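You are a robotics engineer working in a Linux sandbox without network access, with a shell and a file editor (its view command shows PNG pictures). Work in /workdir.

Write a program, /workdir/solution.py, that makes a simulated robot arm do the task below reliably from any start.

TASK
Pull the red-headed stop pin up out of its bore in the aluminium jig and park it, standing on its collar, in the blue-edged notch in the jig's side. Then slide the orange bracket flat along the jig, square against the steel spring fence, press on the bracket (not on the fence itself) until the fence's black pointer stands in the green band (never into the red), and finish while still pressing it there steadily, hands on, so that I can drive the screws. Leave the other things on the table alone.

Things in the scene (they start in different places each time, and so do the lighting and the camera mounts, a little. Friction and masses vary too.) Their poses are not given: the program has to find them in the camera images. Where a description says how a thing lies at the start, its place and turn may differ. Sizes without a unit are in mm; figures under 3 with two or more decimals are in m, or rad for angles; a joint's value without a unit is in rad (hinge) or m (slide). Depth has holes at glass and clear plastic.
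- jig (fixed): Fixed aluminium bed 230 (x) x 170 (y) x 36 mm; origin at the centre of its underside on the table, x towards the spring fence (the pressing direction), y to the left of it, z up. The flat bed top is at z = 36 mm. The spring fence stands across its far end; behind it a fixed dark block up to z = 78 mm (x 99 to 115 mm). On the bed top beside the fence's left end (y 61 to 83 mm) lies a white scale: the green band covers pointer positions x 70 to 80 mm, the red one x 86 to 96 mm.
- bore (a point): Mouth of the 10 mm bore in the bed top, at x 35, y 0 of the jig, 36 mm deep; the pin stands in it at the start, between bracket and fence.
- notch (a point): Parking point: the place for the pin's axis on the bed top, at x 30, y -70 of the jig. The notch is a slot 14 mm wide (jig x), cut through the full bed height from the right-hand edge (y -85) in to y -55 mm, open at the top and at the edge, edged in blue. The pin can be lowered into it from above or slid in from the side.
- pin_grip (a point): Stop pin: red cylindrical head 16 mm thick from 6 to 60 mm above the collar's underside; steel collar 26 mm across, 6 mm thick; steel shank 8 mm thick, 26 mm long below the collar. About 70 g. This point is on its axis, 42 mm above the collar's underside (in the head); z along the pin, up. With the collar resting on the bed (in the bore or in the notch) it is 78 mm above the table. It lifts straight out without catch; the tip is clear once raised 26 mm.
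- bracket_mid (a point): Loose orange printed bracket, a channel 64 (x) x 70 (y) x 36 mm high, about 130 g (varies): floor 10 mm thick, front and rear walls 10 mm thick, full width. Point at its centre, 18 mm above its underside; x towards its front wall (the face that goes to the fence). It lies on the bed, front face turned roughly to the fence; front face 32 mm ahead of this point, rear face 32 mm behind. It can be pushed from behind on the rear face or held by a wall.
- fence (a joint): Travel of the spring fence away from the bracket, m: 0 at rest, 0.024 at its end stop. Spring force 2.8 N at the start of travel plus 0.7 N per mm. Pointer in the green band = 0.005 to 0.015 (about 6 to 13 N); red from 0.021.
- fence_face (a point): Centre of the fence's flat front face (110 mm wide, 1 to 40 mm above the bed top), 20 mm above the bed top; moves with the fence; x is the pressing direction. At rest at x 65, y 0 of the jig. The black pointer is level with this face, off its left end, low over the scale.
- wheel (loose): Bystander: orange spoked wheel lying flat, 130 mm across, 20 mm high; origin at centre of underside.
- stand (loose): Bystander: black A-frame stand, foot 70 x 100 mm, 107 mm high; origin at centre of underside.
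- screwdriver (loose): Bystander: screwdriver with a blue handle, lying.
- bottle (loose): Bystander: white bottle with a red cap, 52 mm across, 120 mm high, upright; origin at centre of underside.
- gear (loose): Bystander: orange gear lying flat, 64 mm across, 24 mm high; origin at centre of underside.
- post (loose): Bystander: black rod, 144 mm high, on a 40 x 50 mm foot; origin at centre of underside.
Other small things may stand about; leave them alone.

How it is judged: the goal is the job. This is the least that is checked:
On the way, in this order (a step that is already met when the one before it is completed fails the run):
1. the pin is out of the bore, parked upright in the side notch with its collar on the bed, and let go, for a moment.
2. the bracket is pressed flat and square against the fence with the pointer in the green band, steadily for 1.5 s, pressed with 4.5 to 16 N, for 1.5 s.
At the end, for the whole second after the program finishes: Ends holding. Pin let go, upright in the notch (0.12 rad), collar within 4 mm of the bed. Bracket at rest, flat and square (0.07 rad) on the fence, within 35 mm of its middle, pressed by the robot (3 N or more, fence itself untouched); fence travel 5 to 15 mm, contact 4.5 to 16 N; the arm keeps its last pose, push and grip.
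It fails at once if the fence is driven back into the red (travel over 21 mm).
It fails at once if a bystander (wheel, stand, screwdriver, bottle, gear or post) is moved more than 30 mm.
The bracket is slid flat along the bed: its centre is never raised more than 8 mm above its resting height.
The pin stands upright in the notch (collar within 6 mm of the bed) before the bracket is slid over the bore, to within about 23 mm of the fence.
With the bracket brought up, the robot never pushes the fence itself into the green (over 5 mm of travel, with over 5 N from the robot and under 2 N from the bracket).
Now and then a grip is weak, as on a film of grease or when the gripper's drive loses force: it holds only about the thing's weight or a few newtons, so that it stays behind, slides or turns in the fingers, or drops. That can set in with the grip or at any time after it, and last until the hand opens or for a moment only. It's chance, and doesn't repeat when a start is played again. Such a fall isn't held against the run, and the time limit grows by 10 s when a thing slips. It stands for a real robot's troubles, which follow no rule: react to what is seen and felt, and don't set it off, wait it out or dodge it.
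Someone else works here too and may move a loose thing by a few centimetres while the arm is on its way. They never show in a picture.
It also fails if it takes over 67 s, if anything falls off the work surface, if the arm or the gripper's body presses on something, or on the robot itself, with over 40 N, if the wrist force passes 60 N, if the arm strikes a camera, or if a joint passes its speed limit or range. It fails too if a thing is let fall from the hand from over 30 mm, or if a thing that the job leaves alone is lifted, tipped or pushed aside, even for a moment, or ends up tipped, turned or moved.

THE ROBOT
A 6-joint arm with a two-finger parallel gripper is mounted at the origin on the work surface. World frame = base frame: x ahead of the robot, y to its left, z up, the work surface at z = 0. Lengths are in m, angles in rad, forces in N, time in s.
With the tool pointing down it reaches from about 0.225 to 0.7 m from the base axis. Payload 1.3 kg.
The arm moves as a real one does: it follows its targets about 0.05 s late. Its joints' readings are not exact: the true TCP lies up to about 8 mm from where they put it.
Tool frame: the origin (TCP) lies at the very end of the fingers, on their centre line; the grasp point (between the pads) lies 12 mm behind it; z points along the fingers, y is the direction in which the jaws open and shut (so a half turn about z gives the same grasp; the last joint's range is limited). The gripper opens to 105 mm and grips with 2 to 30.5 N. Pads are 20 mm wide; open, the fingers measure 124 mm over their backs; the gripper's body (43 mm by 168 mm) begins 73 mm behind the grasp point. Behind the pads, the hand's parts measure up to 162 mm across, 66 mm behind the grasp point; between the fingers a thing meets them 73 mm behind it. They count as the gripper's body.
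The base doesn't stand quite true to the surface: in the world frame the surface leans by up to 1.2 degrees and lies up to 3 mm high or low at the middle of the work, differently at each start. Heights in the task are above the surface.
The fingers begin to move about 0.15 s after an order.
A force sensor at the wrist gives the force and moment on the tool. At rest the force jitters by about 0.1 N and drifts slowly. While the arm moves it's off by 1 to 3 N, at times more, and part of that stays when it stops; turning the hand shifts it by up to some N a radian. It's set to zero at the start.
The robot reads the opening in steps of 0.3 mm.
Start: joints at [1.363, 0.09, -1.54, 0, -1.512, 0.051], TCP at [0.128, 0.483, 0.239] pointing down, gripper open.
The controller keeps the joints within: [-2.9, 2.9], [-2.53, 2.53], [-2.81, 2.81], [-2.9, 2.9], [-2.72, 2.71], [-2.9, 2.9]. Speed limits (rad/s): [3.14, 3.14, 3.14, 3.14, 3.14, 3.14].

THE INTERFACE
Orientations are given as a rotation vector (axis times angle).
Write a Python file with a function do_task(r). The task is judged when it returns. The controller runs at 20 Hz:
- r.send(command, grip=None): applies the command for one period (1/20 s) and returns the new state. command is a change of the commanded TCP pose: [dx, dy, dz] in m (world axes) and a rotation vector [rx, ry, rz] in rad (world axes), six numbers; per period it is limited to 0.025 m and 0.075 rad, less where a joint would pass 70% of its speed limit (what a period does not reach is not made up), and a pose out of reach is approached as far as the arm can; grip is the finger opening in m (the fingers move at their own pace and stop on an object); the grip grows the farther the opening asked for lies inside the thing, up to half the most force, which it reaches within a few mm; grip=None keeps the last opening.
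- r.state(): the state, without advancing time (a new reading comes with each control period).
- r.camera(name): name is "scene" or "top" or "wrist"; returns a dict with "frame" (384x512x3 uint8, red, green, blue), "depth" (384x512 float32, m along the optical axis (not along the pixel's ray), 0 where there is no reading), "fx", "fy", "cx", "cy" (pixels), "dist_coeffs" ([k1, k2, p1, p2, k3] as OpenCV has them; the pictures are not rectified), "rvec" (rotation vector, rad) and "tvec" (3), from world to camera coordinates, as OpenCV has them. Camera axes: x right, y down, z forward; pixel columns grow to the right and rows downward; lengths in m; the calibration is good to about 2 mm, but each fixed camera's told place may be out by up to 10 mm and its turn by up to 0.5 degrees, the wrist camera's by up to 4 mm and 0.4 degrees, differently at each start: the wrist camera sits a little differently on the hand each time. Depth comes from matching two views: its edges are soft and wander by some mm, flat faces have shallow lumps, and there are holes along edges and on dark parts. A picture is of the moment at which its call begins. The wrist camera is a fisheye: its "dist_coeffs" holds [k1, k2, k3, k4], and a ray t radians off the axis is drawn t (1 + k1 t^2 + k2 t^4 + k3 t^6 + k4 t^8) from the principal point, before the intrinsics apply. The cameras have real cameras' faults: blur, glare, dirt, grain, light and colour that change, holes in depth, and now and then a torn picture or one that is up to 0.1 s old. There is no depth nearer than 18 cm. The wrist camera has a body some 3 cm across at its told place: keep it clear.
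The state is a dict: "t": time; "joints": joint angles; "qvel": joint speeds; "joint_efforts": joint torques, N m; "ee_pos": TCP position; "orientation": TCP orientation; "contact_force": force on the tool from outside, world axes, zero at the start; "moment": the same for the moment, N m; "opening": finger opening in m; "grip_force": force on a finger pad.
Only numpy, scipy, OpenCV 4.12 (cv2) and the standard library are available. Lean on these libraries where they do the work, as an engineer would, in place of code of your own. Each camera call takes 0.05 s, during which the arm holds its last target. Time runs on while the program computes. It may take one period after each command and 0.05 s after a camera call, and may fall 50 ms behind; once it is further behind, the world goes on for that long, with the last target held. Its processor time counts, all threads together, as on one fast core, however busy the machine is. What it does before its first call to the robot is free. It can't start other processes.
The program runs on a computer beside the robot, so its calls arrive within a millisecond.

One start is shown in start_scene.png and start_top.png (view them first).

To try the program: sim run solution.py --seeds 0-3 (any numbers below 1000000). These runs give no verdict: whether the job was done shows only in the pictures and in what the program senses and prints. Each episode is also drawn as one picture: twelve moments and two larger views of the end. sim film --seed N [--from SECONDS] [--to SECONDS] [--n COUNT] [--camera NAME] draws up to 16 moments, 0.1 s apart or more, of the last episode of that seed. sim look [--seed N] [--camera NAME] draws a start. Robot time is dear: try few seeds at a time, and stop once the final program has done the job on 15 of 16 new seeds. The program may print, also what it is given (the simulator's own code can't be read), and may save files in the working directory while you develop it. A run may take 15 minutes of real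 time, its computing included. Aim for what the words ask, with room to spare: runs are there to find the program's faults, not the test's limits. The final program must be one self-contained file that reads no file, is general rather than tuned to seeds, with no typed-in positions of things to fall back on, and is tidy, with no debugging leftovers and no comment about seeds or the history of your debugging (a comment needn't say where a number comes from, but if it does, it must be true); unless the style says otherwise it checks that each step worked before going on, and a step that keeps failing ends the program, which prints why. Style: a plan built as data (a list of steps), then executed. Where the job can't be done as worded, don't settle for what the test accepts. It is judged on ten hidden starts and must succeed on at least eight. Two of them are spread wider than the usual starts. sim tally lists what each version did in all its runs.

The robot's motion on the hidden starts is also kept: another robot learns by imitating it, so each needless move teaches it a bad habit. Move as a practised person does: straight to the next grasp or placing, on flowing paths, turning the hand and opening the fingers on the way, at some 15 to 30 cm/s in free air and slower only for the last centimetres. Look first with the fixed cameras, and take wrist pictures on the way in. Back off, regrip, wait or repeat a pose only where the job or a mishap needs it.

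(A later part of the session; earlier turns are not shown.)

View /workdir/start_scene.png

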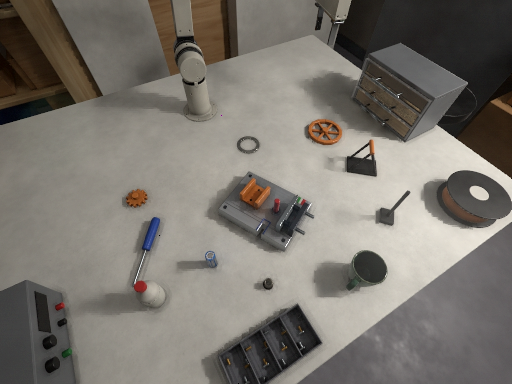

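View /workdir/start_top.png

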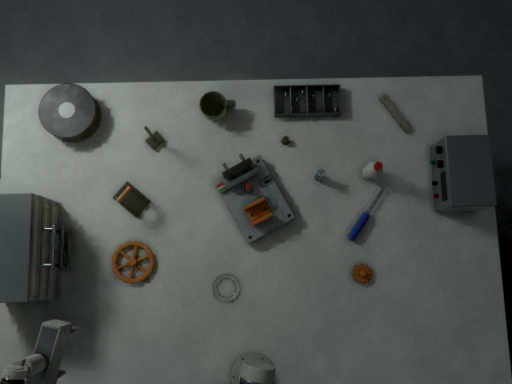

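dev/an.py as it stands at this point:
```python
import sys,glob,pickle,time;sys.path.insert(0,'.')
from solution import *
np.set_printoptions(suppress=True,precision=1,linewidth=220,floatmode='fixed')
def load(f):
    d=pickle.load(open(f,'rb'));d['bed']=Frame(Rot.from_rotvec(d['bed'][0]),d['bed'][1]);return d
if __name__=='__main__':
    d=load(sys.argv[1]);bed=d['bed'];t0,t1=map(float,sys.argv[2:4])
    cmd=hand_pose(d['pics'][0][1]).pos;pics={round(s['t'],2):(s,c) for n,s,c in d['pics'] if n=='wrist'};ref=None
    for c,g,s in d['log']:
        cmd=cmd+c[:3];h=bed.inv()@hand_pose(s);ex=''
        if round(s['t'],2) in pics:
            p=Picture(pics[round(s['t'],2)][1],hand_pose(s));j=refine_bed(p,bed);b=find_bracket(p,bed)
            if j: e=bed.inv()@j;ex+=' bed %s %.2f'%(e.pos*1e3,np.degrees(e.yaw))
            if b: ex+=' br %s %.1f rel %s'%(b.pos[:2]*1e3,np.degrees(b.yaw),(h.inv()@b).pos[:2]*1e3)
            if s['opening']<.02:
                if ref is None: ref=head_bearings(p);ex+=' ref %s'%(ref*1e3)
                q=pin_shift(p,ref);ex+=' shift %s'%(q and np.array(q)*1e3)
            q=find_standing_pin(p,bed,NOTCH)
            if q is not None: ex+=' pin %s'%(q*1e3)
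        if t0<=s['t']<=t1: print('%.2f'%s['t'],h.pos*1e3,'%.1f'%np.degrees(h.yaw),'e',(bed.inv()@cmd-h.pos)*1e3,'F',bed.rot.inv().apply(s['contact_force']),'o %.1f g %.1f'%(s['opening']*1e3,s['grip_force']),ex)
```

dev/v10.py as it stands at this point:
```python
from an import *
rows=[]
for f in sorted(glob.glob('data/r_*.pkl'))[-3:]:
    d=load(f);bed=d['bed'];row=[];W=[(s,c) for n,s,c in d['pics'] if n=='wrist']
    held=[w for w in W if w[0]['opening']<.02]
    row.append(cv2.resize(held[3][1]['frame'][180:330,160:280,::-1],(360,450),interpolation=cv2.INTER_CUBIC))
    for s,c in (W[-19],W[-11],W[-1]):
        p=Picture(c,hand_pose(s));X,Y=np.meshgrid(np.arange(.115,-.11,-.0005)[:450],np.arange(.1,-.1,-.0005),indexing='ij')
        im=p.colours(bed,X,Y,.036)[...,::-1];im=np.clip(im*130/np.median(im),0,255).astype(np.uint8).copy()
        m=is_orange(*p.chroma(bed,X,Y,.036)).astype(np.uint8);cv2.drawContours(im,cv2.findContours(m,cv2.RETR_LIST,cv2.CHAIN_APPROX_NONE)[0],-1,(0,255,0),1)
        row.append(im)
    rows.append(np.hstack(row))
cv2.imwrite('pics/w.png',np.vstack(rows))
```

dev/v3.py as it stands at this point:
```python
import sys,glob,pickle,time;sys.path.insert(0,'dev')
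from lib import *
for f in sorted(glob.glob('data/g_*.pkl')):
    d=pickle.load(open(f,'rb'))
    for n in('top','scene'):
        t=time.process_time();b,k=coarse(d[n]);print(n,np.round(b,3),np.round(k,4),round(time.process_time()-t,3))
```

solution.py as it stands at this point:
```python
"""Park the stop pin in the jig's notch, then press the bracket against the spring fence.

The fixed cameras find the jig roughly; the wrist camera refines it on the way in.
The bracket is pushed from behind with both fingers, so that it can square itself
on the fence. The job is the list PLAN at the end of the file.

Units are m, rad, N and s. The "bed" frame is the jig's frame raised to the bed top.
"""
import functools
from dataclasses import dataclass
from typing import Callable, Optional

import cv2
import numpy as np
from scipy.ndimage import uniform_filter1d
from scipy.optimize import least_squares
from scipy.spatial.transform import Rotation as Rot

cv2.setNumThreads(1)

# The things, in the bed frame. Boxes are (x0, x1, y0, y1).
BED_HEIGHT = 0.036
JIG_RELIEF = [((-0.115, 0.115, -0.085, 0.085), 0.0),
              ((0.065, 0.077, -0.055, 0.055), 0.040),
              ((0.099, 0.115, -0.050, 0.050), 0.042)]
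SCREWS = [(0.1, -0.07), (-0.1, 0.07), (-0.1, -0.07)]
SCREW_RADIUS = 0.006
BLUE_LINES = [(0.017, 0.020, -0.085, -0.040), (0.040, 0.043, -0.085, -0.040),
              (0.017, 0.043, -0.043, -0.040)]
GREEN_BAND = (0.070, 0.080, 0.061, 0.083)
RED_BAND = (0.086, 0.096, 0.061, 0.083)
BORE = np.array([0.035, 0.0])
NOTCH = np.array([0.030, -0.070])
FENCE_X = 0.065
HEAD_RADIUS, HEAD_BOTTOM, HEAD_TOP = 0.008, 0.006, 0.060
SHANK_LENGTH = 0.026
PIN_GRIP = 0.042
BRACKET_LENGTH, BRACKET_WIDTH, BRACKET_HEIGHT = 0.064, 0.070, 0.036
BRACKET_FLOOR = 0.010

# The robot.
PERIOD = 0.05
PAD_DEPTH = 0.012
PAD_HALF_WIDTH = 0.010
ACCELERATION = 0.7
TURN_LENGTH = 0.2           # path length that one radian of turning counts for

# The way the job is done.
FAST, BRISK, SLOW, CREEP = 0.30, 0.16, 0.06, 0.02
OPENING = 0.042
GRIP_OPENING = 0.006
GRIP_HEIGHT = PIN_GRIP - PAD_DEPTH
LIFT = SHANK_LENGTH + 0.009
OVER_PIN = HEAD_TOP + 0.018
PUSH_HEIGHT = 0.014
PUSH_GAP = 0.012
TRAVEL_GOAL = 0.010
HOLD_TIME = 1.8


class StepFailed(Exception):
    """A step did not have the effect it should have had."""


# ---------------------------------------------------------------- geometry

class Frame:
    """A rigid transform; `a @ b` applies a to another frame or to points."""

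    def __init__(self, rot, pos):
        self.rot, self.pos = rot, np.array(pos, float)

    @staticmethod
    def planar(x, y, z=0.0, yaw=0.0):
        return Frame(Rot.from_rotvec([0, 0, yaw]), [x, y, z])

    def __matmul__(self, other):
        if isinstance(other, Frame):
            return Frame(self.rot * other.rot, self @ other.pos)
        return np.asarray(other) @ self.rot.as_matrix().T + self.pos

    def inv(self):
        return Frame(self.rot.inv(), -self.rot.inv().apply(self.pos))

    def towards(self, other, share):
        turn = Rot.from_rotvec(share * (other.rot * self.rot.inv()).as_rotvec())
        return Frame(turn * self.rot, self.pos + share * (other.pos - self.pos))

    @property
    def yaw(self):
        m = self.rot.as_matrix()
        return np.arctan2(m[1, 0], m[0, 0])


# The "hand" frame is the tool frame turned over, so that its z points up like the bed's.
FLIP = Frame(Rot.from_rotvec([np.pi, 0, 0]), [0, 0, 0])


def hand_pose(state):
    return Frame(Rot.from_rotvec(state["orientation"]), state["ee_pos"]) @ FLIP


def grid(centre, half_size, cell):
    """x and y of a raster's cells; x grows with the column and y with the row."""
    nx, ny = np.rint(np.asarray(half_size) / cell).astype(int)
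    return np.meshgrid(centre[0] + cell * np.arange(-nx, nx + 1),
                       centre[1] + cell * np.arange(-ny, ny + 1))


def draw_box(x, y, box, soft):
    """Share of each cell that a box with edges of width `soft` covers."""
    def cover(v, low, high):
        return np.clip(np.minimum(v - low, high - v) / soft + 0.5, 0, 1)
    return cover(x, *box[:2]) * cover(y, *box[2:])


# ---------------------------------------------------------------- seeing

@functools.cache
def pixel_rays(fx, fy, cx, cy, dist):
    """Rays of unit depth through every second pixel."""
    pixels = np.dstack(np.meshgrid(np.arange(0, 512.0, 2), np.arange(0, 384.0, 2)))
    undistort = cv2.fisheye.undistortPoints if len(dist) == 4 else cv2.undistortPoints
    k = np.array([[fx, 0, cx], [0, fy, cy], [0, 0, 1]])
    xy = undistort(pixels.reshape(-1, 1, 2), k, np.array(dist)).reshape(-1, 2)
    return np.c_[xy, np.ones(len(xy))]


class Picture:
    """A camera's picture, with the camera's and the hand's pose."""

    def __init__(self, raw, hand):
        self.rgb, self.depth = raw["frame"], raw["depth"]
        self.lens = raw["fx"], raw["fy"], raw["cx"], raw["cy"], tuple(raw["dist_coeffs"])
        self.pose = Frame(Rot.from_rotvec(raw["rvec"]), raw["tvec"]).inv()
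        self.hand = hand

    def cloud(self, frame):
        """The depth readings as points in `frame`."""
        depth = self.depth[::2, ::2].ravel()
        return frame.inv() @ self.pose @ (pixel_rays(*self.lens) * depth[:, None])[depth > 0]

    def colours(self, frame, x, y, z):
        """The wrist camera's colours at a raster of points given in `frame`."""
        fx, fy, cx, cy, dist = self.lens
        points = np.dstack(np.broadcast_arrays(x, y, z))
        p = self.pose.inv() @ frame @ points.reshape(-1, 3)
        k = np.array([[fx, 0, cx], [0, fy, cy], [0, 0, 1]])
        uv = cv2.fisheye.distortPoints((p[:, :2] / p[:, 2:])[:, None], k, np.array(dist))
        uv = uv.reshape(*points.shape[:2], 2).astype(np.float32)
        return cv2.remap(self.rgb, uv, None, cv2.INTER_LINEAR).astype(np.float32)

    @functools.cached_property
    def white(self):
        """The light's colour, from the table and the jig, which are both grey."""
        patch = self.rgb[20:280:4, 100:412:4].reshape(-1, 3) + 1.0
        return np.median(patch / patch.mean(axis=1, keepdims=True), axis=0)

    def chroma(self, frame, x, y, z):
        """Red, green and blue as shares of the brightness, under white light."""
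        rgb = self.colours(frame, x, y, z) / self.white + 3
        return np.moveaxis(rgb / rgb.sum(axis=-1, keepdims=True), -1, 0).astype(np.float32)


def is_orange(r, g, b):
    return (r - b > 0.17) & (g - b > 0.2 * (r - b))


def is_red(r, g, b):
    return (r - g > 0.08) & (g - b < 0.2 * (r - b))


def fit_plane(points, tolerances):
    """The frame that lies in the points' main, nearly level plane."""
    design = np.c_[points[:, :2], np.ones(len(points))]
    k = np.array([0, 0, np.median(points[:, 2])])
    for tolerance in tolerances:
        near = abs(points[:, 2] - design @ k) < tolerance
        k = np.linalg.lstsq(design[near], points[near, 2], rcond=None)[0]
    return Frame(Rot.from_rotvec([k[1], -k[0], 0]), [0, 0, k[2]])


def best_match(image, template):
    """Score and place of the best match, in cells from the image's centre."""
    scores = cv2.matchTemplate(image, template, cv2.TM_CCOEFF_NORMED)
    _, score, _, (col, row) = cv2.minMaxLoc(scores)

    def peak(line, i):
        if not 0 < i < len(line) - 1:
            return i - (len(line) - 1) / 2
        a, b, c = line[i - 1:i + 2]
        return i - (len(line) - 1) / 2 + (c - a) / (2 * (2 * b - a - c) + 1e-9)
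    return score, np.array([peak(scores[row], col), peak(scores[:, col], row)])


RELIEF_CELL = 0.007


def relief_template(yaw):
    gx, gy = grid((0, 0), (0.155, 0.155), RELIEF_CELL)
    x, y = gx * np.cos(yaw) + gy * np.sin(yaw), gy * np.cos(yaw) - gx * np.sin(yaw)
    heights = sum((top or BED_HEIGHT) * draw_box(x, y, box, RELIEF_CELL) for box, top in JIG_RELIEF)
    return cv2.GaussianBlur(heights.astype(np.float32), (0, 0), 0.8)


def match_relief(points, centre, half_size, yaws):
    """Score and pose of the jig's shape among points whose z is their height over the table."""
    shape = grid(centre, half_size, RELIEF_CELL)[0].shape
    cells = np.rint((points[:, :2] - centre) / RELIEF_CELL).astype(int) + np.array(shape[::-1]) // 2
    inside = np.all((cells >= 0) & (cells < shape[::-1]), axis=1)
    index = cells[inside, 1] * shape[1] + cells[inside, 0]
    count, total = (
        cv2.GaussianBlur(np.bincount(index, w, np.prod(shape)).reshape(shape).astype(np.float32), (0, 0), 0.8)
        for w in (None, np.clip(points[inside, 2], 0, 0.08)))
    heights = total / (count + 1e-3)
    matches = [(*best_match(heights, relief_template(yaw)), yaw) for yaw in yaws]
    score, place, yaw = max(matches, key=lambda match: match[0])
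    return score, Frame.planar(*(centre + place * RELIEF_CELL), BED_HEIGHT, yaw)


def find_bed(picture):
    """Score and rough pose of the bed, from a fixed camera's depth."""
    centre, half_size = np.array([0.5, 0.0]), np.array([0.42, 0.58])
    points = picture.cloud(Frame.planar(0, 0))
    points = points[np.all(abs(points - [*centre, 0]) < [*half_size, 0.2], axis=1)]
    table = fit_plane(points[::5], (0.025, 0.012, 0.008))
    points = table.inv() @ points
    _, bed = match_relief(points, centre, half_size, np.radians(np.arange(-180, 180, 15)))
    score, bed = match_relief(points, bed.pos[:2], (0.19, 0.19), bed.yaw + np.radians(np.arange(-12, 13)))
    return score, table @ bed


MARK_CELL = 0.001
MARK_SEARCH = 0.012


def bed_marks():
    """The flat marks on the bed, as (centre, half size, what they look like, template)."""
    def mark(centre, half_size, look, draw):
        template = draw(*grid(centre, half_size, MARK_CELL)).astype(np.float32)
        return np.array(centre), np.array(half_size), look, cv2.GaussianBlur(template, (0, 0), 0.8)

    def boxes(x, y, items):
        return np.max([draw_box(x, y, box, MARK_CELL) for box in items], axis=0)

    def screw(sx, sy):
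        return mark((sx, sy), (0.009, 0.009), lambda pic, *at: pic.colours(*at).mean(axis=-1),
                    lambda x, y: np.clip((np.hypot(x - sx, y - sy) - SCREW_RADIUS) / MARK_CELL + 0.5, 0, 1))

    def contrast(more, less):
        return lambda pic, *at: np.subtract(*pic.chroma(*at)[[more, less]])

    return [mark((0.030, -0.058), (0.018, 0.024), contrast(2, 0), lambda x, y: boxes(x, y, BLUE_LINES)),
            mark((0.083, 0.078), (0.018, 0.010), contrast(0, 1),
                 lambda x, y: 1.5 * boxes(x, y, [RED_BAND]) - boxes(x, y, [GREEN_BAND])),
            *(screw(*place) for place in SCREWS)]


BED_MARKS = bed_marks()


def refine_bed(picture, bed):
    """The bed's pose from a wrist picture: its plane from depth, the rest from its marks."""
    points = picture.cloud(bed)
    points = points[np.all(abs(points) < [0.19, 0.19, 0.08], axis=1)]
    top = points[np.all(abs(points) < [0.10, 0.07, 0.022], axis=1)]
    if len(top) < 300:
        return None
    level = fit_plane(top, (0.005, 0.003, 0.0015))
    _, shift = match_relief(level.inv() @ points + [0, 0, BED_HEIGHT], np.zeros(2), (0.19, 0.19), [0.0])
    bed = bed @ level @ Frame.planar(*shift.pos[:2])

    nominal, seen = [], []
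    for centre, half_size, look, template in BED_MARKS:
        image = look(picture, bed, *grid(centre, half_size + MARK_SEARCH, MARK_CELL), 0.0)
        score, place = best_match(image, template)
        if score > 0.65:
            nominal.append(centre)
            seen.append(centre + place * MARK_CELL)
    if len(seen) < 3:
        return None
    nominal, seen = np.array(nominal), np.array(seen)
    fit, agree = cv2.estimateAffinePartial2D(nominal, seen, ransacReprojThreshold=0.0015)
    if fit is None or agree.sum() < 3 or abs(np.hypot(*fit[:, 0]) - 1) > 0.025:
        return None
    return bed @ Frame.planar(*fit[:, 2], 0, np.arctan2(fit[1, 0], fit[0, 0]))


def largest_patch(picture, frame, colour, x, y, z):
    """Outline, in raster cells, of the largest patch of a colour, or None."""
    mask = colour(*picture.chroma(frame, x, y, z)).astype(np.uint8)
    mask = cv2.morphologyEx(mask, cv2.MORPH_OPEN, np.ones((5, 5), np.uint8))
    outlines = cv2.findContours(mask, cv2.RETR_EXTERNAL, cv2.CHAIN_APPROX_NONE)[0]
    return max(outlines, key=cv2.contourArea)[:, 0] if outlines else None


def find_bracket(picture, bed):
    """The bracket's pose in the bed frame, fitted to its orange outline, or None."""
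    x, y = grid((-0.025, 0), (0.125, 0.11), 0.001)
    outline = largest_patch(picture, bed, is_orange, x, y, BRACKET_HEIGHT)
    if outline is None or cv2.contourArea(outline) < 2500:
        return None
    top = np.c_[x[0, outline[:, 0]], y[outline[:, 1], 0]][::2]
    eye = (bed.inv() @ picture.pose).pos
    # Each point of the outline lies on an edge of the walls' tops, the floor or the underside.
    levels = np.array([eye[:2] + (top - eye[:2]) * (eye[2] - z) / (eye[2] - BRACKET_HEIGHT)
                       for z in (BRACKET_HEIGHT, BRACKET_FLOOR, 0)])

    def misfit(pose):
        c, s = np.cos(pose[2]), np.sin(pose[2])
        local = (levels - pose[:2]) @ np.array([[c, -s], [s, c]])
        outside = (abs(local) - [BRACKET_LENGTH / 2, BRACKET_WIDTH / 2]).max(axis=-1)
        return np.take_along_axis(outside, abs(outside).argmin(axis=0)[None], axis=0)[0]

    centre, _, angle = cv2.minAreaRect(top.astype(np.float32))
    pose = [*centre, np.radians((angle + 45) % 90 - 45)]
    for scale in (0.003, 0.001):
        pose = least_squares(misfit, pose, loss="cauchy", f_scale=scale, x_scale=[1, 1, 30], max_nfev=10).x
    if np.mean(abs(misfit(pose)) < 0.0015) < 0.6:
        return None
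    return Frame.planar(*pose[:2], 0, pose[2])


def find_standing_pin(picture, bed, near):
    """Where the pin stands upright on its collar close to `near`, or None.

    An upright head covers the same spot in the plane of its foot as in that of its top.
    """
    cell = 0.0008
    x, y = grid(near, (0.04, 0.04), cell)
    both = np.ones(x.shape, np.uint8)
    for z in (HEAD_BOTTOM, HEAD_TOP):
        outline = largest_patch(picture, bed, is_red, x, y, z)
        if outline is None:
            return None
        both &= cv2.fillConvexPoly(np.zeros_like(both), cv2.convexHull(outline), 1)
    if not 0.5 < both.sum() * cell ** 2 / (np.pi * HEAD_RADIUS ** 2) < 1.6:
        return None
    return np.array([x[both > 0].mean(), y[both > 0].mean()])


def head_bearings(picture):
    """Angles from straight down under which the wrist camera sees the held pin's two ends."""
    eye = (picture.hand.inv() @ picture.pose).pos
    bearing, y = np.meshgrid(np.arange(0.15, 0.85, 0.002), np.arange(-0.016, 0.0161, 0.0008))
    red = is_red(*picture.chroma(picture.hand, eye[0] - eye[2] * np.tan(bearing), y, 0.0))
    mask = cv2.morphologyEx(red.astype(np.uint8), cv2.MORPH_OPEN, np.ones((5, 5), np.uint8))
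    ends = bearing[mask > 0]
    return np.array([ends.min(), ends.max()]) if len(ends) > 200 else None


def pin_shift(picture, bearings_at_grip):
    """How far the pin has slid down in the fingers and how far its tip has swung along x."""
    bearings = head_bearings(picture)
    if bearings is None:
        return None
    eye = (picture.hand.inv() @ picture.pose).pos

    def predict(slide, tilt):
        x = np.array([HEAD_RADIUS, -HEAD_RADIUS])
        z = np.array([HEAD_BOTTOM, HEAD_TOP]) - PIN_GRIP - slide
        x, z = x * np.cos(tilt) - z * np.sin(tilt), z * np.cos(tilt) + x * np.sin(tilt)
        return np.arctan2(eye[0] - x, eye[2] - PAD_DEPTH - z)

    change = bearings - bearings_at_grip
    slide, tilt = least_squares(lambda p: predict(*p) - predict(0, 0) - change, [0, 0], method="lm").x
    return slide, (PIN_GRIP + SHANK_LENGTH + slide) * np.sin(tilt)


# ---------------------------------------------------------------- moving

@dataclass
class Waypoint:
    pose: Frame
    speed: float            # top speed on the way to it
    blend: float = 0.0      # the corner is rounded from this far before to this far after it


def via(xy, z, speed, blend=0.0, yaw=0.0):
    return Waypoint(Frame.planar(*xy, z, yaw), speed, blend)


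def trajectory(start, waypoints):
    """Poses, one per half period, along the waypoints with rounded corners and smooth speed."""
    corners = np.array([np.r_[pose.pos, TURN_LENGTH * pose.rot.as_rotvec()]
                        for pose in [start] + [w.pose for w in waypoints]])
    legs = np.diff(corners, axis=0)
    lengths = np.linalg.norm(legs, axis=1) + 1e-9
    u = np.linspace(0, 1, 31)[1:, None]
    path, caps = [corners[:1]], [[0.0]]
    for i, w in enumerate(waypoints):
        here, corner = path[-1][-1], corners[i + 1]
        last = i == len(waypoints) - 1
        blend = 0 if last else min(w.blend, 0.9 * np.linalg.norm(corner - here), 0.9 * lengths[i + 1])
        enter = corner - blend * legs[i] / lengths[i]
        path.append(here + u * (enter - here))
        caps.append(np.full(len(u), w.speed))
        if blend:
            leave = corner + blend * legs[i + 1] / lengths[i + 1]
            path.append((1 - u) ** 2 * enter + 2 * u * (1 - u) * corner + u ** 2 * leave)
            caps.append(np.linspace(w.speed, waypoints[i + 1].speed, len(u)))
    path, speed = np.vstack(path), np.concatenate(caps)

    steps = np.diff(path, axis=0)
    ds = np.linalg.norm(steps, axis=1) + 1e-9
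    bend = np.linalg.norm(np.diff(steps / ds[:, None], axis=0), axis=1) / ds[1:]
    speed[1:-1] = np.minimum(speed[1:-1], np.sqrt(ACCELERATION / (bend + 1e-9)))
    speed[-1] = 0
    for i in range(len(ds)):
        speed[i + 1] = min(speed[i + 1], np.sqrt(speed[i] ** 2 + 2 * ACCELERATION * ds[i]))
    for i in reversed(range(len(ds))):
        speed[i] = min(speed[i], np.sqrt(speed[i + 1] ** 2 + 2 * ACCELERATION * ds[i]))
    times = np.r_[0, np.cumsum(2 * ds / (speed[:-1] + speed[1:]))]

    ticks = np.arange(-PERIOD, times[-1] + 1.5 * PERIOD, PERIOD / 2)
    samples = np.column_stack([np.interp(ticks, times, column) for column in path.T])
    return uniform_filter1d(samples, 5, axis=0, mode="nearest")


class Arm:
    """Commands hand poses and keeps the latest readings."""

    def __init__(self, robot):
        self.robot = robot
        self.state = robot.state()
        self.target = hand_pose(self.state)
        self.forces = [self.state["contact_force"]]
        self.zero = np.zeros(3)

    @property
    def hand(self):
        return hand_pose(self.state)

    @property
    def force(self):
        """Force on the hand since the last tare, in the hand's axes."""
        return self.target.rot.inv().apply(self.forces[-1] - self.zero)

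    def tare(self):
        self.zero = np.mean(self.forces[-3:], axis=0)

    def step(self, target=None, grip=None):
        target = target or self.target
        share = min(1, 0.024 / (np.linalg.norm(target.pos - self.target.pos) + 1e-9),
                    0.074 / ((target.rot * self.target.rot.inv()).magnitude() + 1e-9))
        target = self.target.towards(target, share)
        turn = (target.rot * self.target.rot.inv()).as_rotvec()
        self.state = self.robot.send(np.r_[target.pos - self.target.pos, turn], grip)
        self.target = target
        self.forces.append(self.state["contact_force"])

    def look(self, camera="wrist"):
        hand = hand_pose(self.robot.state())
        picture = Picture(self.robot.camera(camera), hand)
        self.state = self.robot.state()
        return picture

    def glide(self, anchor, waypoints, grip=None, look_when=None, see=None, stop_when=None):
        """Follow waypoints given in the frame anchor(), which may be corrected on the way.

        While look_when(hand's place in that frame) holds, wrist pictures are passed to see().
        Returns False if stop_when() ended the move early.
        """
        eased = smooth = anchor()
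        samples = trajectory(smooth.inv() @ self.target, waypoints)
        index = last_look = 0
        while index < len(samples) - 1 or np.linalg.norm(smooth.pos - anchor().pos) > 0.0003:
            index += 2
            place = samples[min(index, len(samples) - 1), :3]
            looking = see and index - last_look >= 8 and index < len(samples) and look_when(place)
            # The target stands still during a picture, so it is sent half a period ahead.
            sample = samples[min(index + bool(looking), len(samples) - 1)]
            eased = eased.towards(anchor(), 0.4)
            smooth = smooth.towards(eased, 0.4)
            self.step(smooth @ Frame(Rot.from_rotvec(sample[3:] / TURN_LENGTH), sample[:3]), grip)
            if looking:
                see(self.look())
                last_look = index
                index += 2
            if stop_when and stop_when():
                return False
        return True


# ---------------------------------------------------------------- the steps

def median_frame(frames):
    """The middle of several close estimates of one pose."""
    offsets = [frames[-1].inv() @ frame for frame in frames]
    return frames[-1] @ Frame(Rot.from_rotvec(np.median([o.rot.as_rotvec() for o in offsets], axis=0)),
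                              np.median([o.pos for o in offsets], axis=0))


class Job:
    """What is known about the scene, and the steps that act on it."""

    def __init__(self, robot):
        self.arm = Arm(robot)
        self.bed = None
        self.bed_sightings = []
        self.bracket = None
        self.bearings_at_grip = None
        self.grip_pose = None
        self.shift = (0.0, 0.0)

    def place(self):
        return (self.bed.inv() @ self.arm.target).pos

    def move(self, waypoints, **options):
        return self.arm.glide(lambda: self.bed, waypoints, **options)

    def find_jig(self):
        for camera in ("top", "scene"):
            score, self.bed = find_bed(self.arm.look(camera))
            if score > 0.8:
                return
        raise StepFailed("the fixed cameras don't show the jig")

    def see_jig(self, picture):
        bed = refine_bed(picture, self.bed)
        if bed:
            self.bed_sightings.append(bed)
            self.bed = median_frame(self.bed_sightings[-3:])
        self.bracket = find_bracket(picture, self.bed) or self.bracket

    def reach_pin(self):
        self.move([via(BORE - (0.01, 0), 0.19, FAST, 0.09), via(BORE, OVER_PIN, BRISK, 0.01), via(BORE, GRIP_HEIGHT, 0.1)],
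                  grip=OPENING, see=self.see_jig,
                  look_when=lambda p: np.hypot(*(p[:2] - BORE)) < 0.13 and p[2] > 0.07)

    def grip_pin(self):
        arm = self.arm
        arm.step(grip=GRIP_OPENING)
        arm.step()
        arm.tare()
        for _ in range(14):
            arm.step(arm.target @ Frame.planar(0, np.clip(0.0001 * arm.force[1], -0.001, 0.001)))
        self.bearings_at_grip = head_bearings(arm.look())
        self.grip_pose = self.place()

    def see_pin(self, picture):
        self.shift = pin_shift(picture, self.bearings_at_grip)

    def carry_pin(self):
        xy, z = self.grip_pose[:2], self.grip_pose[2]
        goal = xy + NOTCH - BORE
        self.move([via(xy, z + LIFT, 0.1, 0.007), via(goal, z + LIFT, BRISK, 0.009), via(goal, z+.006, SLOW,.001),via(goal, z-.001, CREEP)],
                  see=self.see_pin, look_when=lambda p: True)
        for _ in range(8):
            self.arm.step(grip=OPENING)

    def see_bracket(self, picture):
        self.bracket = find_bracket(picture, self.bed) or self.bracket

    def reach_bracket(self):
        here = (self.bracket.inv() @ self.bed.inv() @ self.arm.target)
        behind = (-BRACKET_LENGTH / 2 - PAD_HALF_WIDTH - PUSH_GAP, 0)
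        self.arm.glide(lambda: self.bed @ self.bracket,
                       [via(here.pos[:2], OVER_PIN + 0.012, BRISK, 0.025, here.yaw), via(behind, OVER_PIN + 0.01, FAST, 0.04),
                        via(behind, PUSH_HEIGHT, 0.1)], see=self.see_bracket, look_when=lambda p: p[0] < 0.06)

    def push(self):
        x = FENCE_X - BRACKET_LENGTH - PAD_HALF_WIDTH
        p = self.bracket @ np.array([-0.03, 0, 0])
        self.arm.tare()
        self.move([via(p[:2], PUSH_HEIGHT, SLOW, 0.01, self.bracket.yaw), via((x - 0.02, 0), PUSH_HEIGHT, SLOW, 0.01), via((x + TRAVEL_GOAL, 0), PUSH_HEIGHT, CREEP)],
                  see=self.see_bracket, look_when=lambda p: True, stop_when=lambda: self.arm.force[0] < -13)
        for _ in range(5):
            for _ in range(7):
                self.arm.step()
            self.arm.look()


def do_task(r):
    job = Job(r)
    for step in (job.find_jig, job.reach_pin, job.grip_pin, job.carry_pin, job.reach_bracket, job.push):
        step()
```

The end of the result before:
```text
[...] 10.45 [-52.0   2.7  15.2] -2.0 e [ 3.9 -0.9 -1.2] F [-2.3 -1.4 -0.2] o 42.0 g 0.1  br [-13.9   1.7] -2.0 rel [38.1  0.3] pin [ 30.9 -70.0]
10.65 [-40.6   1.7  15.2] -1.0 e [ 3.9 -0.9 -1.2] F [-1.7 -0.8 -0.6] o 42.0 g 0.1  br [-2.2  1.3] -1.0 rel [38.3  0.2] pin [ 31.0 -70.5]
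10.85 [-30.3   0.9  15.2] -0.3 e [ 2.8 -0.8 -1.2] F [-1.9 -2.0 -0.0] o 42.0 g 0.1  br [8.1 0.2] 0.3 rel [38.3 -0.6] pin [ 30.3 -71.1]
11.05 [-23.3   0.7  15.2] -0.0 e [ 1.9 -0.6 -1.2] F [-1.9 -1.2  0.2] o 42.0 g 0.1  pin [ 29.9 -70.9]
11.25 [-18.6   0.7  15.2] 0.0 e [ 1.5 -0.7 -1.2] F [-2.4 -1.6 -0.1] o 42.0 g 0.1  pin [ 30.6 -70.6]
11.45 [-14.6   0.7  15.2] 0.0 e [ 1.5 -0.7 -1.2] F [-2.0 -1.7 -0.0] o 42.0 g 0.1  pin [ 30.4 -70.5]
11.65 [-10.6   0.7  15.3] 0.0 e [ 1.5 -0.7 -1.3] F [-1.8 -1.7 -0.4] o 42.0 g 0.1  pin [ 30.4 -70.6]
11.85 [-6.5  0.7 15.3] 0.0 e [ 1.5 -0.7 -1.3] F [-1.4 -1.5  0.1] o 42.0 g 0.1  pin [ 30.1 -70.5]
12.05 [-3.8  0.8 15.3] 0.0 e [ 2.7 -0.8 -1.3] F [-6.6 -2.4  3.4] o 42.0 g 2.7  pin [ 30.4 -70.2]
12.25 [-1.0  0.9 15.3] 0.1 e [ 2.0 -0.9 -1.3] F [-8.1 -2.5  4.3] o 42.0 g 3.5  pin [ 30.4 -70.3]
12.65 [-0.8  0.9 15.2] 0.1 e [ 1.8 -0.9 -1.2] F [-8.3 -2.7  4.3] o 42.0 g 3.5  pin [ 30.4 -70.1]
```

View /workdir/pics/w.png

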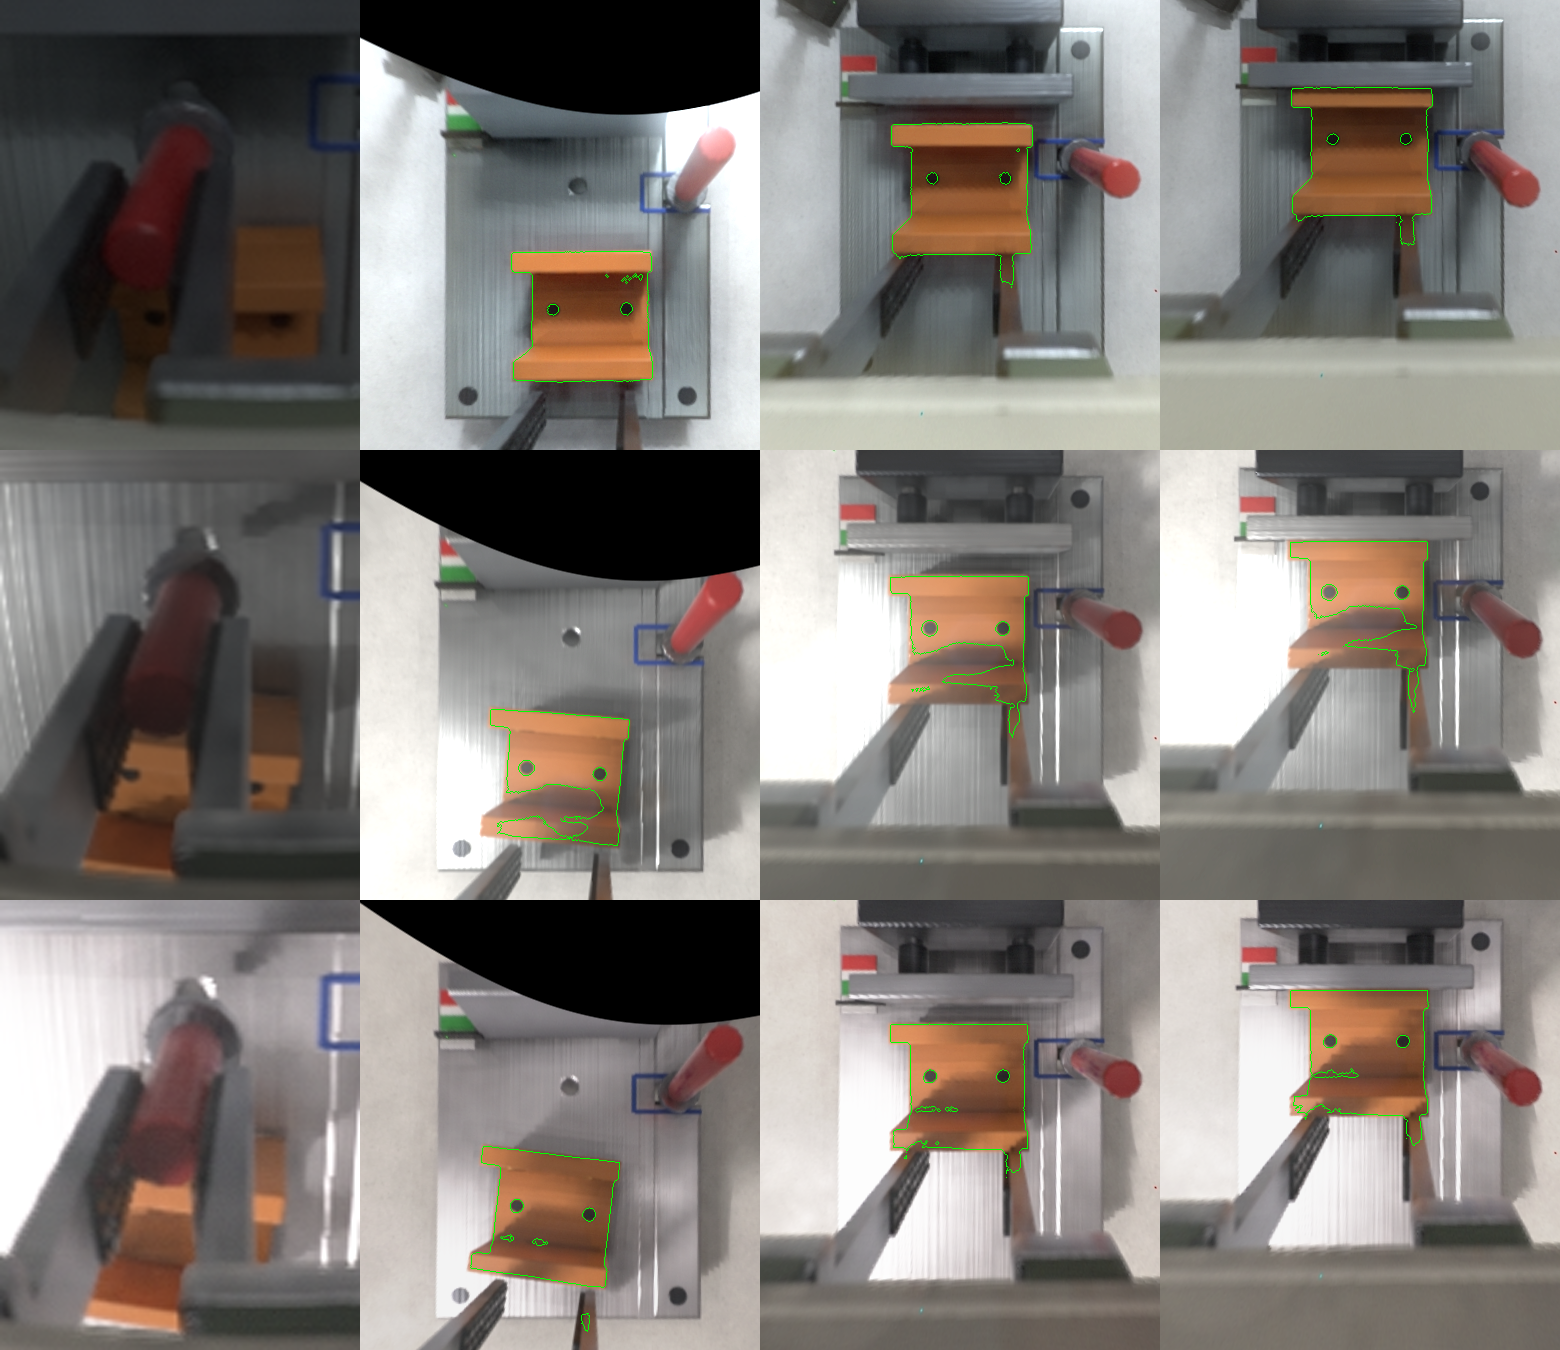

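```bash
cd /workdir; cat > dev/v11.py <<'E'
from an import *
import solution as S
np.set_printoptions(precision=2)
Q=[];P=[]
for f in sorted(glob.glob('data/r_*.pkl'))[-3:]:
    d=load(f);bed=d['bed'];W=[(s,c) for n,s,c in d['pics'] if n=='wrist']
    for _,_,s in d['log']: Q.append(s['joints']);P.append(s['ee_pos'])
    for s,c in W[-24::5]:
        p=Picture(c,hand_pose(s));x,y=grid((-.02,0),(.1,.07),.0005);im=p.colours(bed,x,y,.010)[...,0].copy()
        out=[]
        for rad in (.003,.0035,.004):
            tx,ty=grid((0,0),(.006,.006),.0005);t=np.clip((np.hypot(tx,ty)-rad)/.001+.5,0,1).astype(np.float32)
            m=np.pad(cv2.matchTemplate(im,t,cv2.TM_CCOEFF_NORMED),12);pk=[]
            for k in range(3):
                i=np.argmax(m);pk.append((x.flat[i]*1e3,y.flat[i]*1e3,m.flat[i]));m[np.hypot(x-x.flat[i],y-y.flat[i])<.008]=0
            out.append(np.array(pk))
        b=find_bracket(p,bed);o=out[1]
        print([q[:,2] for q in out],np.linalg.norm(o[0,:2]-o[1,:2]).round(1),o[:2,:2].mean(0),b and b.pos[:2]*1e3)
Q=np.array(Q);P=np.array(P)
a=Q[:,1];b=Q[:,1]-Q[:,2];c=b-Q[:,4]
r=np.hypot(P[:,0],P[:,1]);one=np.ones(len(a));z0=0*one
A=np.r_[np.c_[np.sin(a),np.cos(a),np.sin(b),np.cos(b),one,z0],np.c_[np.cos(a),-np.sin(a),np.cos(b),-np.sin(b),z0,one]]
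k,res,*_=np.linalg.lstsq(A,np.r_[r,P[:,2]],rcond=None);print(np.round(k*1e3),np.sqrt(res/len(A)),Q.min(0),Q.max(0),r.max())
d=load(f)
for f in sorted(glob.glob('data/g_*.pkl')):
    pic=Picture(pickle.load(open(f,'rb'))['top'],None);s,b=find_bed(pic);pts=(b@Frame.planar(0,0,-.036)).inv()@pic.cloud(Frame.planar(0,0))
    print(round(s,3),[round(match_relief(pts,np.zeros(2),(.19,.19),[y])[0],3) for y in(0,.13,np.pi/2,np.pi)])
E
python dev/v11.py | sed 's/array//g'
```

```text
[([0.80, 0.77, 0.74]), ([0.84, 0.80, 0.77]), ([0.86, 0.85, 0.75])] 108.5 [-67.25  16.00] [-41.95 -13.49]
[([0.86, 0.82, 0.65]), ([0.95, 0.91, 0.70]), ([0.96, 0.94, 0.72])] 44.0 [-42.75 -10.50] [-42.97 -10.94]
[([0.85, 0.78, 0.76]), ([0.94, 0.87, 0.72]), ([0.95, 0.91, 0.68])] 44.0 [-5.00 -4.50] [-4.70 -4.97]
[([0.83, 0.78, 0.59]), ([0.93, 0.88, 0.62]), ([0.95, 0.91, 0.64])] 44.0 [28.50 -0.50] [28.48 -1.00]
[([0.82, 0.77, 0.59]), ([0.91, 0.87, 0.61]), ([0.93, 0.89, 0.66])] 44.0 [40.00 -0.50] [39.26 -1.01]
[([0.89, 0.88, 0.74]), ([0.92, 0.91, 0.75]), ([0.91, 0.91, 0.77])] 44.2 [-48.50   3.00] [-47.21   3.14]
[([0.87, 0.85, 0.73]), ([0.96, 0.94, 0.73]), ([0.97, 0.95, 0.71])] 44.1 [-48.75   3.00] None
[([0.86, 0.85, 0.68]), ([0.96, 0.95, 0.71]), ([0.98, 0.96, 0.73])] 44.5 [-2.00  1.25] [-2.25  1.27]
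[([0.86, 0.85, 0.63]), ([0.96, 0.94, 0.62]), ([0.98, 0.96, 0.65])] 44.5 [28.25  0.75] None
[([0.85, 0.85, 0.67]), ([0.95, 0.95, 0.66]), ([0.98, 0.97, 0.64])] 44.5 [38.00  1.25] None
[([0.86, 0.78, 0.65]), ([0.88, 0.83, 0.65]), ([0.87, 0.83, 0.65])] 43.5 [-43.75   9.00] None
[([0.86, 0.84, 0.70]), ([0.94, 0.93, 0.72]), ([0.94, 0.94, 0.78])] 43.8 [-43.25   8.25] [-41.84   7.60]
[([0.89, 0.86, 0.82]), ([0.96, 0.95, 0.75]), ([0.96, 0.96, 0.73])] 44.0 [0.75 2.00] None
[([0.89, 0.85, 0.71]), ([0.97, 0.94, 0.73]), ([0.96, 0.95, 0.74])] 44.0 [29.50  0.50] [30.32  0.33]
[([0.88, 0.86, 0.73]), ([0.96, 0.94, 0.76]), ([0.96, 0.96, 0.77])] 44.5 [38.75  0.75] None
[324.00   3.00 467.00 -11.00   2.00 -67.00] [0.00] [-0.15 -0.19 -1.92  0.00 -1.60 -0.38] [ 1.36  0.86 -0.83  0.02 -1.10  0.79] 0.7142986977593807
0.939 [0.934, 0.916, 0.519, 0.874]
0.958 [0.957, 0.937, 0.556, 0.895]
0.951 [0.953, 0.933, 0.575, 0.901]
0.956 [0.951, 0.925, 0.568, 0.885]
0.96 [0.96, 0.936, 0.543, 0.914]
0.953 [0.949, 0.923, 0.521, 0.888]
0.941 [0.954, 0.934, 0.577, 0.907]
0.939 [0.931, 0.909, 0.523, 0.87]
0.956 [0.956, 0.936, 0.54, 0.894]
0.937 [0.937, 0.917, 0.503, 0.894]
```

```bash
cd /workdir; python - <<'E'
s=open('solution.py').read()
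def rep(a,b):
    global s
    assert a in s,a
    s=s.replace(a,b)
def cut(a,b,new):
    global s
    i=s.index(a);j=s.index(b) if b else len(s);s=s[:i]+new+s[j:]

rep("from typing import Callable, Optional\n","from typing import Callable\n")
rep("from scipy.ndimage import uniform_filter1d\nfrom scipy.optimize import least_squares\n","from scipy.ndimage import maximum_filter, uniform_filter1d\n")
rep("import functools\n","import functools\nimport itertools\n")
cut("HEAD_RADIUS, HEAD_BOTTOM","class StepFailed",'''HEAD_RADIUS, HEAD_BOTTOM, HEAD_TOP = 0.008, 0.006, 0.060
COLLAR_RADIUS = 0.013
SHANK_LENGTH = 0.026
BRACKET_LENGTH, BRACKET_WIDTH, BRACKET_HEIGHT = 0.064, 0.070, 0.036
BRACKET_WALL = 0.010        # thickness of its floor and walls
HOLE_RADIUS, HOLE_SPACING = 0.004, 0.044

# The robot.
PERIOD = 0.05
ACCELERATION = 0.7
TURN_LENGTH = 0.2           # path length that one radian of turning counts for
FINGER_HALF_WIDTH = 0.007   # along x, where a finger meets the bracket
GIVE = 0.0017               # how far the arm stays behind its target while pressing

# The way the job is done. Heights are those of the fingertips over the bed.
FAST, BRISK, NEAR, SLOW, CREEP = 0.30, 0.18, 0.11, 0.07, 0.025
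OPENING, GRIP_OPENING, WIDE_OPENING = 0.042, 0.006, 0.100
FIRM_GRIP = 8.0
CRUISE_HEIGHT = 0.155
OVER_PIN = HEAD_TOP + 0.018
OVER_BRACKET = BRACKET_HEIGHT + 0.020
GRIP_HEIGHT = 0.020
LIFT = SHANK_LENGTH + 0.008
PUSH_HEIGHT = 0.014
PUSH_REACH = BRACKET_LENGTH / 2 + FINGER_HALF_WIDTH
PUSH_GAP = 0.012
PUSH_SLOPE = 0.35           # the most the bracket is steered sideways per length pushed
TOUCH_X = FENCE_X - BRACKET_LENGTH / 2
TRAVEL_GOAL = 0.010
SPRING_RATE = 700.0
FORCE_GOAL, FORCE_LIMIT = 11.0, 15.5    # at the wrist: the spring's force and the bed's friction
HOLD_TIME = 1.8
TRIES = 4


''')
cut("def is_orange","def fit_plane",'''def redness(r, g, b):
    """Well above zero on the pin's head, about zero on grey and on orange."""
    return (r - g) - 1.4 * np.maximum(g - b, 0)


''')
rep('''    score, bed = match_relief(points, bed.pos[:2], (0.19, 0.19), bed.yaw + np.radians(np.arange(-12, 13)))
''','''    yaws = bed.yaw + np.radians([end + turn for end in (0, -180) for turn in np.arange(-12, 13, 1.5)])
    score, bed = match_relief(points, bed.pos[:2], (0.19, 0.19), yaws)
''')
rep('''def bed_marks():''','''def dark_disc(x, y, radius):
    return np.clip((np.hypot(x, y) - radius) / MARK_CELL + 0.5, 0, 1).astype(np.float32)


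def bed_marks():''')
rep("lambda x, y: np.clip((np.hypot(x - sx, y - sy) - SCREW_RADIUS) / MARK_CELL + 0.5, 0, 1))","lambda x, y: dark_disc(x - sx, y - sy, SCREW_RADIUS))")
cut("def largest_patch","# ---------------------------------------------------------------- moving",'''def find_bracket(picture, bed):
    """The bracket's pose in the bed frame, from the two dark holes in its orange floor, or None."""
    x, y = grid((-0.025, 0), (0.1, 0.095), MARK_CELL)
    rgb = picture.colours(bed, x, y, BRACKET_WALL) / picture.white
    red = rgb[..., 0].astype(np.float32)
    orange = cv2.blur((rgb[..., 0] - rgb[..., 2]) / (rgb.sum(axis=-1) + 9), (15, 15)) > 0.07
    template = dark_disc(*grid((0, 0), (0.006, 0.006), MARK_CELL), HOLE_RADIUS)
    margin = len(template) // 2
    scores = np.pad(cv2.matchTemplate(red, template, cv2.TM_CCOEFF_NORMED), margin)
    holes = []
    for row, col in np.argwhere((scores > 0.78) & (scores == maximum_filter(scores, 5)) & orange):
        window = red[max(row - margin - 1, 0):row + margin + 2, max(col - margin - 1, 0):col + margin + 2]
        score, place = best_match(window, template)
        holes.append((score, np.array([x[row, col], y[row, col]]) + place * MARK_CELL))
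    holes.sort(key=lambda hole: -hole[0])
    for (_, a), (_, b) in itertools.combinations(holes, 2):
        across = (a - b) * np.sign(a[1] - b[1])
        if abs(np.linalg.norm(across) - HOLE_SPACING) < 0.0018 and across[1] > 0.6 * HOLE_SPACING:
            return Frame.planar(*(a + b) / 2, 0, np.arctan2(-across[0], across[1]))
    return None


def find_standing_pin(picture, bed, near):
    """Where the pin stands upright on its collar close to `near`, or None.

    An upright head covers the same spot in the plane of its foot as in that of its top.
    """
    cell = 0.0008
    x, y = grid(near, (0.04, 0.04), cell)
    both = np.ones(x.shape, np.uint8)
    for z in (HEAD_BOTTOM, HEAD_TOP):
        mask = (cv2.blur(redness(*picture.chroma(bed, x, y, z)), (3, 3)) > 0.05).astype(np.uint8)
        mask = cv2.morphologyEx(mask, cv2.MORPH_OPEN, np.ones((5, 5), np.uint8))
        outlines = cv2.findContours(mask, cv2.RETR_EXTERNAL, cv2.CHAIN_APPROX_SIMPLE)[0]
        if not outlines:
            return None
        hull = cv2.convexHull(max(outlines, key=cv2.contourArea))
        both &= cv2.fillConvexPoly(np.zeros_like(both), hull, 1)
    if not 0.5 < both.sum() * cell ** 2 / (np.pi * HEAD_RADIUS ** 2) < 1.8:
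        return None
    place = np.array([x[both > 0].mean(), y[both > 0].mean()])
    return place if np.all(abs(place - near) < [0.006, 0.014]) else None


def head_bearing(picture):
    """Slope from straight down of the wrist camera's ray to the far edge of the held pin's top."""
    eye = (picture.hand.inv() @ picture.pose).pos
    top = HEAD_TOP - GRIP_HEIGHT
    x, y = grid((0.01, 0.002), (0.03, 0.012), 0.0004)
    profile = cv2.blur(redness(*picture.chroma(picture.hand, x, y, top)), (3, 13)).max(axis=0)
    if profile.max() < 0.06:
        return None
    edge = x[0, np.argmax(profile > max(0.4 * profile.max(), 0.045))]
    return (eye[0] - edge) / (eye[2] - top)


def pin_slide(picture, bearing_at_grip):
    """How far the pin has slid down in the fingers, or None if it isn't seen."""
    bearing = head_bearing(picture)
    if bearing is None or bearing_at_grip is None:
        return None
    eye = (picture.hand.inv() @ picture.pose).pos
    return (eye[2] - HEAD_TOP + GRIP_HEIGHT) * (bearing_at_grip / bearing - 1)


''')
open('solution.py','w').write(s)
E
cat > dev/v12.py <<'E'
from an import *
import solution as S
S.GRIP_HEIGHT=.03
for f in sorted(glob.glob('data/r_*.pkl'))[-3:]:
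    d=load(f);bed=d['bed'];W=[Picture(c,hand_pose(s)) for n,s,c in d['pics'] if n=='wrist']
    H=[Picture(c,hand_pose(s)) for n,s,c in d['pics'] if s['opening']<.02]
    ref=head_bearing(H[0]);print(ref,np.array([pin_slide(p,ref) for p in H])*1e3)
    t=time.process_time()
    B=[find_bracket(p,bed) for p in W];print((time.process_time()-t)/len(W))
    print(' '.join('-' if b is None else '(%.1f %.1f %.1f)'%(*b.pos[:2]*1e3,np.degrees(b.yaw)) for b in B))
    print(' '.join('-' if b is None else '(%.0f %.0f)'%(*b*1e3,) for b in [find_standing_pin(p,bed,NOTCH) for p in W]))
    print(' '.join('-' if b is None else '(%.0f %.0f)'%(*b*1e3,) for b in [find_standing_pin(p,bed,BORE) for p in W]))
E
python dev/v12.py
```

```text
0.694836791174414 [ 0.0 -0.0 -0.0 -0.0  0.0  0.0 -0.0 -0.0 -0.0  0.0]
0.0077988070731707295
(-43.1 -9.0 0.5) - (-42.9 -9.1 0.4) (-42.9 -9.3 0.7) - - - - - (-43.5 -9.2 -0.4) - - - - - - - - (-42.3 -10.3 0.7) (-42.7 -10.3 0.7) (-42.7 -10.5 0.7) (-42.7 -10.6 0.7) (-42.8 -10.7 0.6) (-42.6 -10.7 0.7) (-41.0 -10.8 0.4) (-28.7 -9.7 0.4) (-16.8 -7.2 0.5) (-5.0 -4.4 0.3) (6.3 -1.9 0.3) (14.9 -0.7 0.2) (20.4 -0.4 0.3) (24.5 -0.4 0.3) (28.6 -0.4 0.2) (32.7 -0.4 0.2) (35.5 -0.5 0.3) (38.8 -0.5 0.2) (40.0 -0.6 0.2) (40.0 -0.6 0.2) (40.0 -0.6 0.2) (40.0 -0.6 0.2) (40.0 -0.6 0.2)
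- - - - - - - - - - - - - - (27 -67) (29 -68) (31 -70) (30 -69) (30 -69) (30 -69) (30 -70) (30 -70) (30 -70) (31 -70) (31 -70) (31 -70) (31 -70) (31 -70) (31 -70) (31 -69) (31 -70) (31 -69) (31 -69) (31 -69) (31 -69) (31 -69) (31 -69) (31 -69) (31 -69) (31 -69) (31 -69)
(35 0) (37 -0) (37 -0) - (37 -1) (37 -1) (37 3) - - - - - - - - - - - - - - - - - - - - - - - - - - - - - - - - - -
0.6809630876345687 [ 0.0 -0.0  0.0  0.6  0.6  1.2  1.8  1.8  1.2  1.2]
0.008442962119047619
(-48.4 1.4 -5.3) (-48.7 2.2 -5.0) (-49.0 2.8 -4.7) - - - - - - - - - - - - - - (-47.9 2.8 -5.6) (-48.6 3.1 -5.1) (-48.9 3.1 -5.0) (-48.8 3.0 -5.0) (-48.7 2.9 -5.0) (-48.8 2.9 -5.0) (-48.7 2.9 -4.9) (-48.1 3.1 -4.6) (-36.0 2.3 -4.2) (-24.6 1.9 -3.3) (-13.2 1.6 -2.3) (-1.8 1.2 -1.2) (8.5 0.9 -0.6) (15.6 0.8 -0.3) (20.2 0.9 -0.2) (24.2 0.9 -0.3) (28.3 0.9 -0.2) (32.3 0.9 -0.3) (35.0 1.0 -0.2) (37.8 1.1 -0.2) (38.0 1.2 -0.2) (38.0 1.2 -0.2) (38.0 1.2 -0.2) (38.0 1.2 -0.2) (38.0 1.2 -0.2)
- - - - - - - - - - - - - (25 -67) (29 -69) (31 -70) (30 -70) (30 -70) (30 -69) (30 -69) (30 -70) (30 -69) (30 -70) (31 -70) (31 -70) (31 -70) (31 -70) (31 -69) (31 -69) (31 -69) (31 -69) (31 -69) (31 -70) (31 -70) (31 -69) (31 -69) (31 -69) (31 -69) (31 -69) (31 -69) (31 -69) (31 -68)
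(36 -2) (36 -1) (35 -0) (35 -0) (36 -0) (35 -0) (36 0) (34 0) - - - - - - - - - - - - - - - - - - - - - - - - - - - - - - - - - -
0.6878907603888698 [ 0.0 -0.6 -0.0  0.6  0.6  1.2  1.8  1.8  1.8  1.2]
0.006642661428571432
(-43.8 8.6 -9.0) (-44.0 9.1 -8.5) (-44.2 9.1 -8.2) - - - - - - - - - - - - - - (-43.3 8.6 -9.2) (-43.8 9.0 -8.7) (-43.8 9.0 -7.8) (-43.5 8.6 -7.1) (-43.4 8.4 -7.1) (-43.4 8.3 -7.2) (-43.3 8.3 -7.2) (-40.9 7.6 -8.0) (-29.1 6.3 -7.2) (-18.8 4.9 -5.5) (-9.0 3.5 -3.6) (0.9 2.1 -1.8) (10.0 1.0 -0.7) (16.8 0.7 -0.3) (21.3 0.7 -0.2) (25.3 0.7 -0.2) (29.3 0.7 -0.2) (33.3 0.7 -0.2) (36.0 0.7 -0.3) (38.6 0.7 -0.3) (38.7 0.7 -0.3) (38.7 0.7 -0.3) (38.7 0.7 -0.3) (38.7 0.7 -0.3) (38.7 0.7 -0.3)
- - - - - - - - - - - - - (24 -68) (29 -70) (31 -71) (31 -70) (30 -70) (30 -69) (30 -69) (29 -69) (28 -68) (28 -68) (29 -68) (29 -68) (30 -68) (30 -68) (31 -69) (31 -70) (31 -70) (31 -70) (31 -70) (31 -70) (31 -70) (31 -69) (31 -69) (31 -69) (31 -69) (31 -69) (31 -69) (31 -69) (31 -69)
(36 -0) (35 -0) (34 0) (34 0) (35 0) (35 -0) (35 -0) (33 -1) - - - - - - - - - - - - - - - - - - - - - - - - - - - - - - - - - -
```

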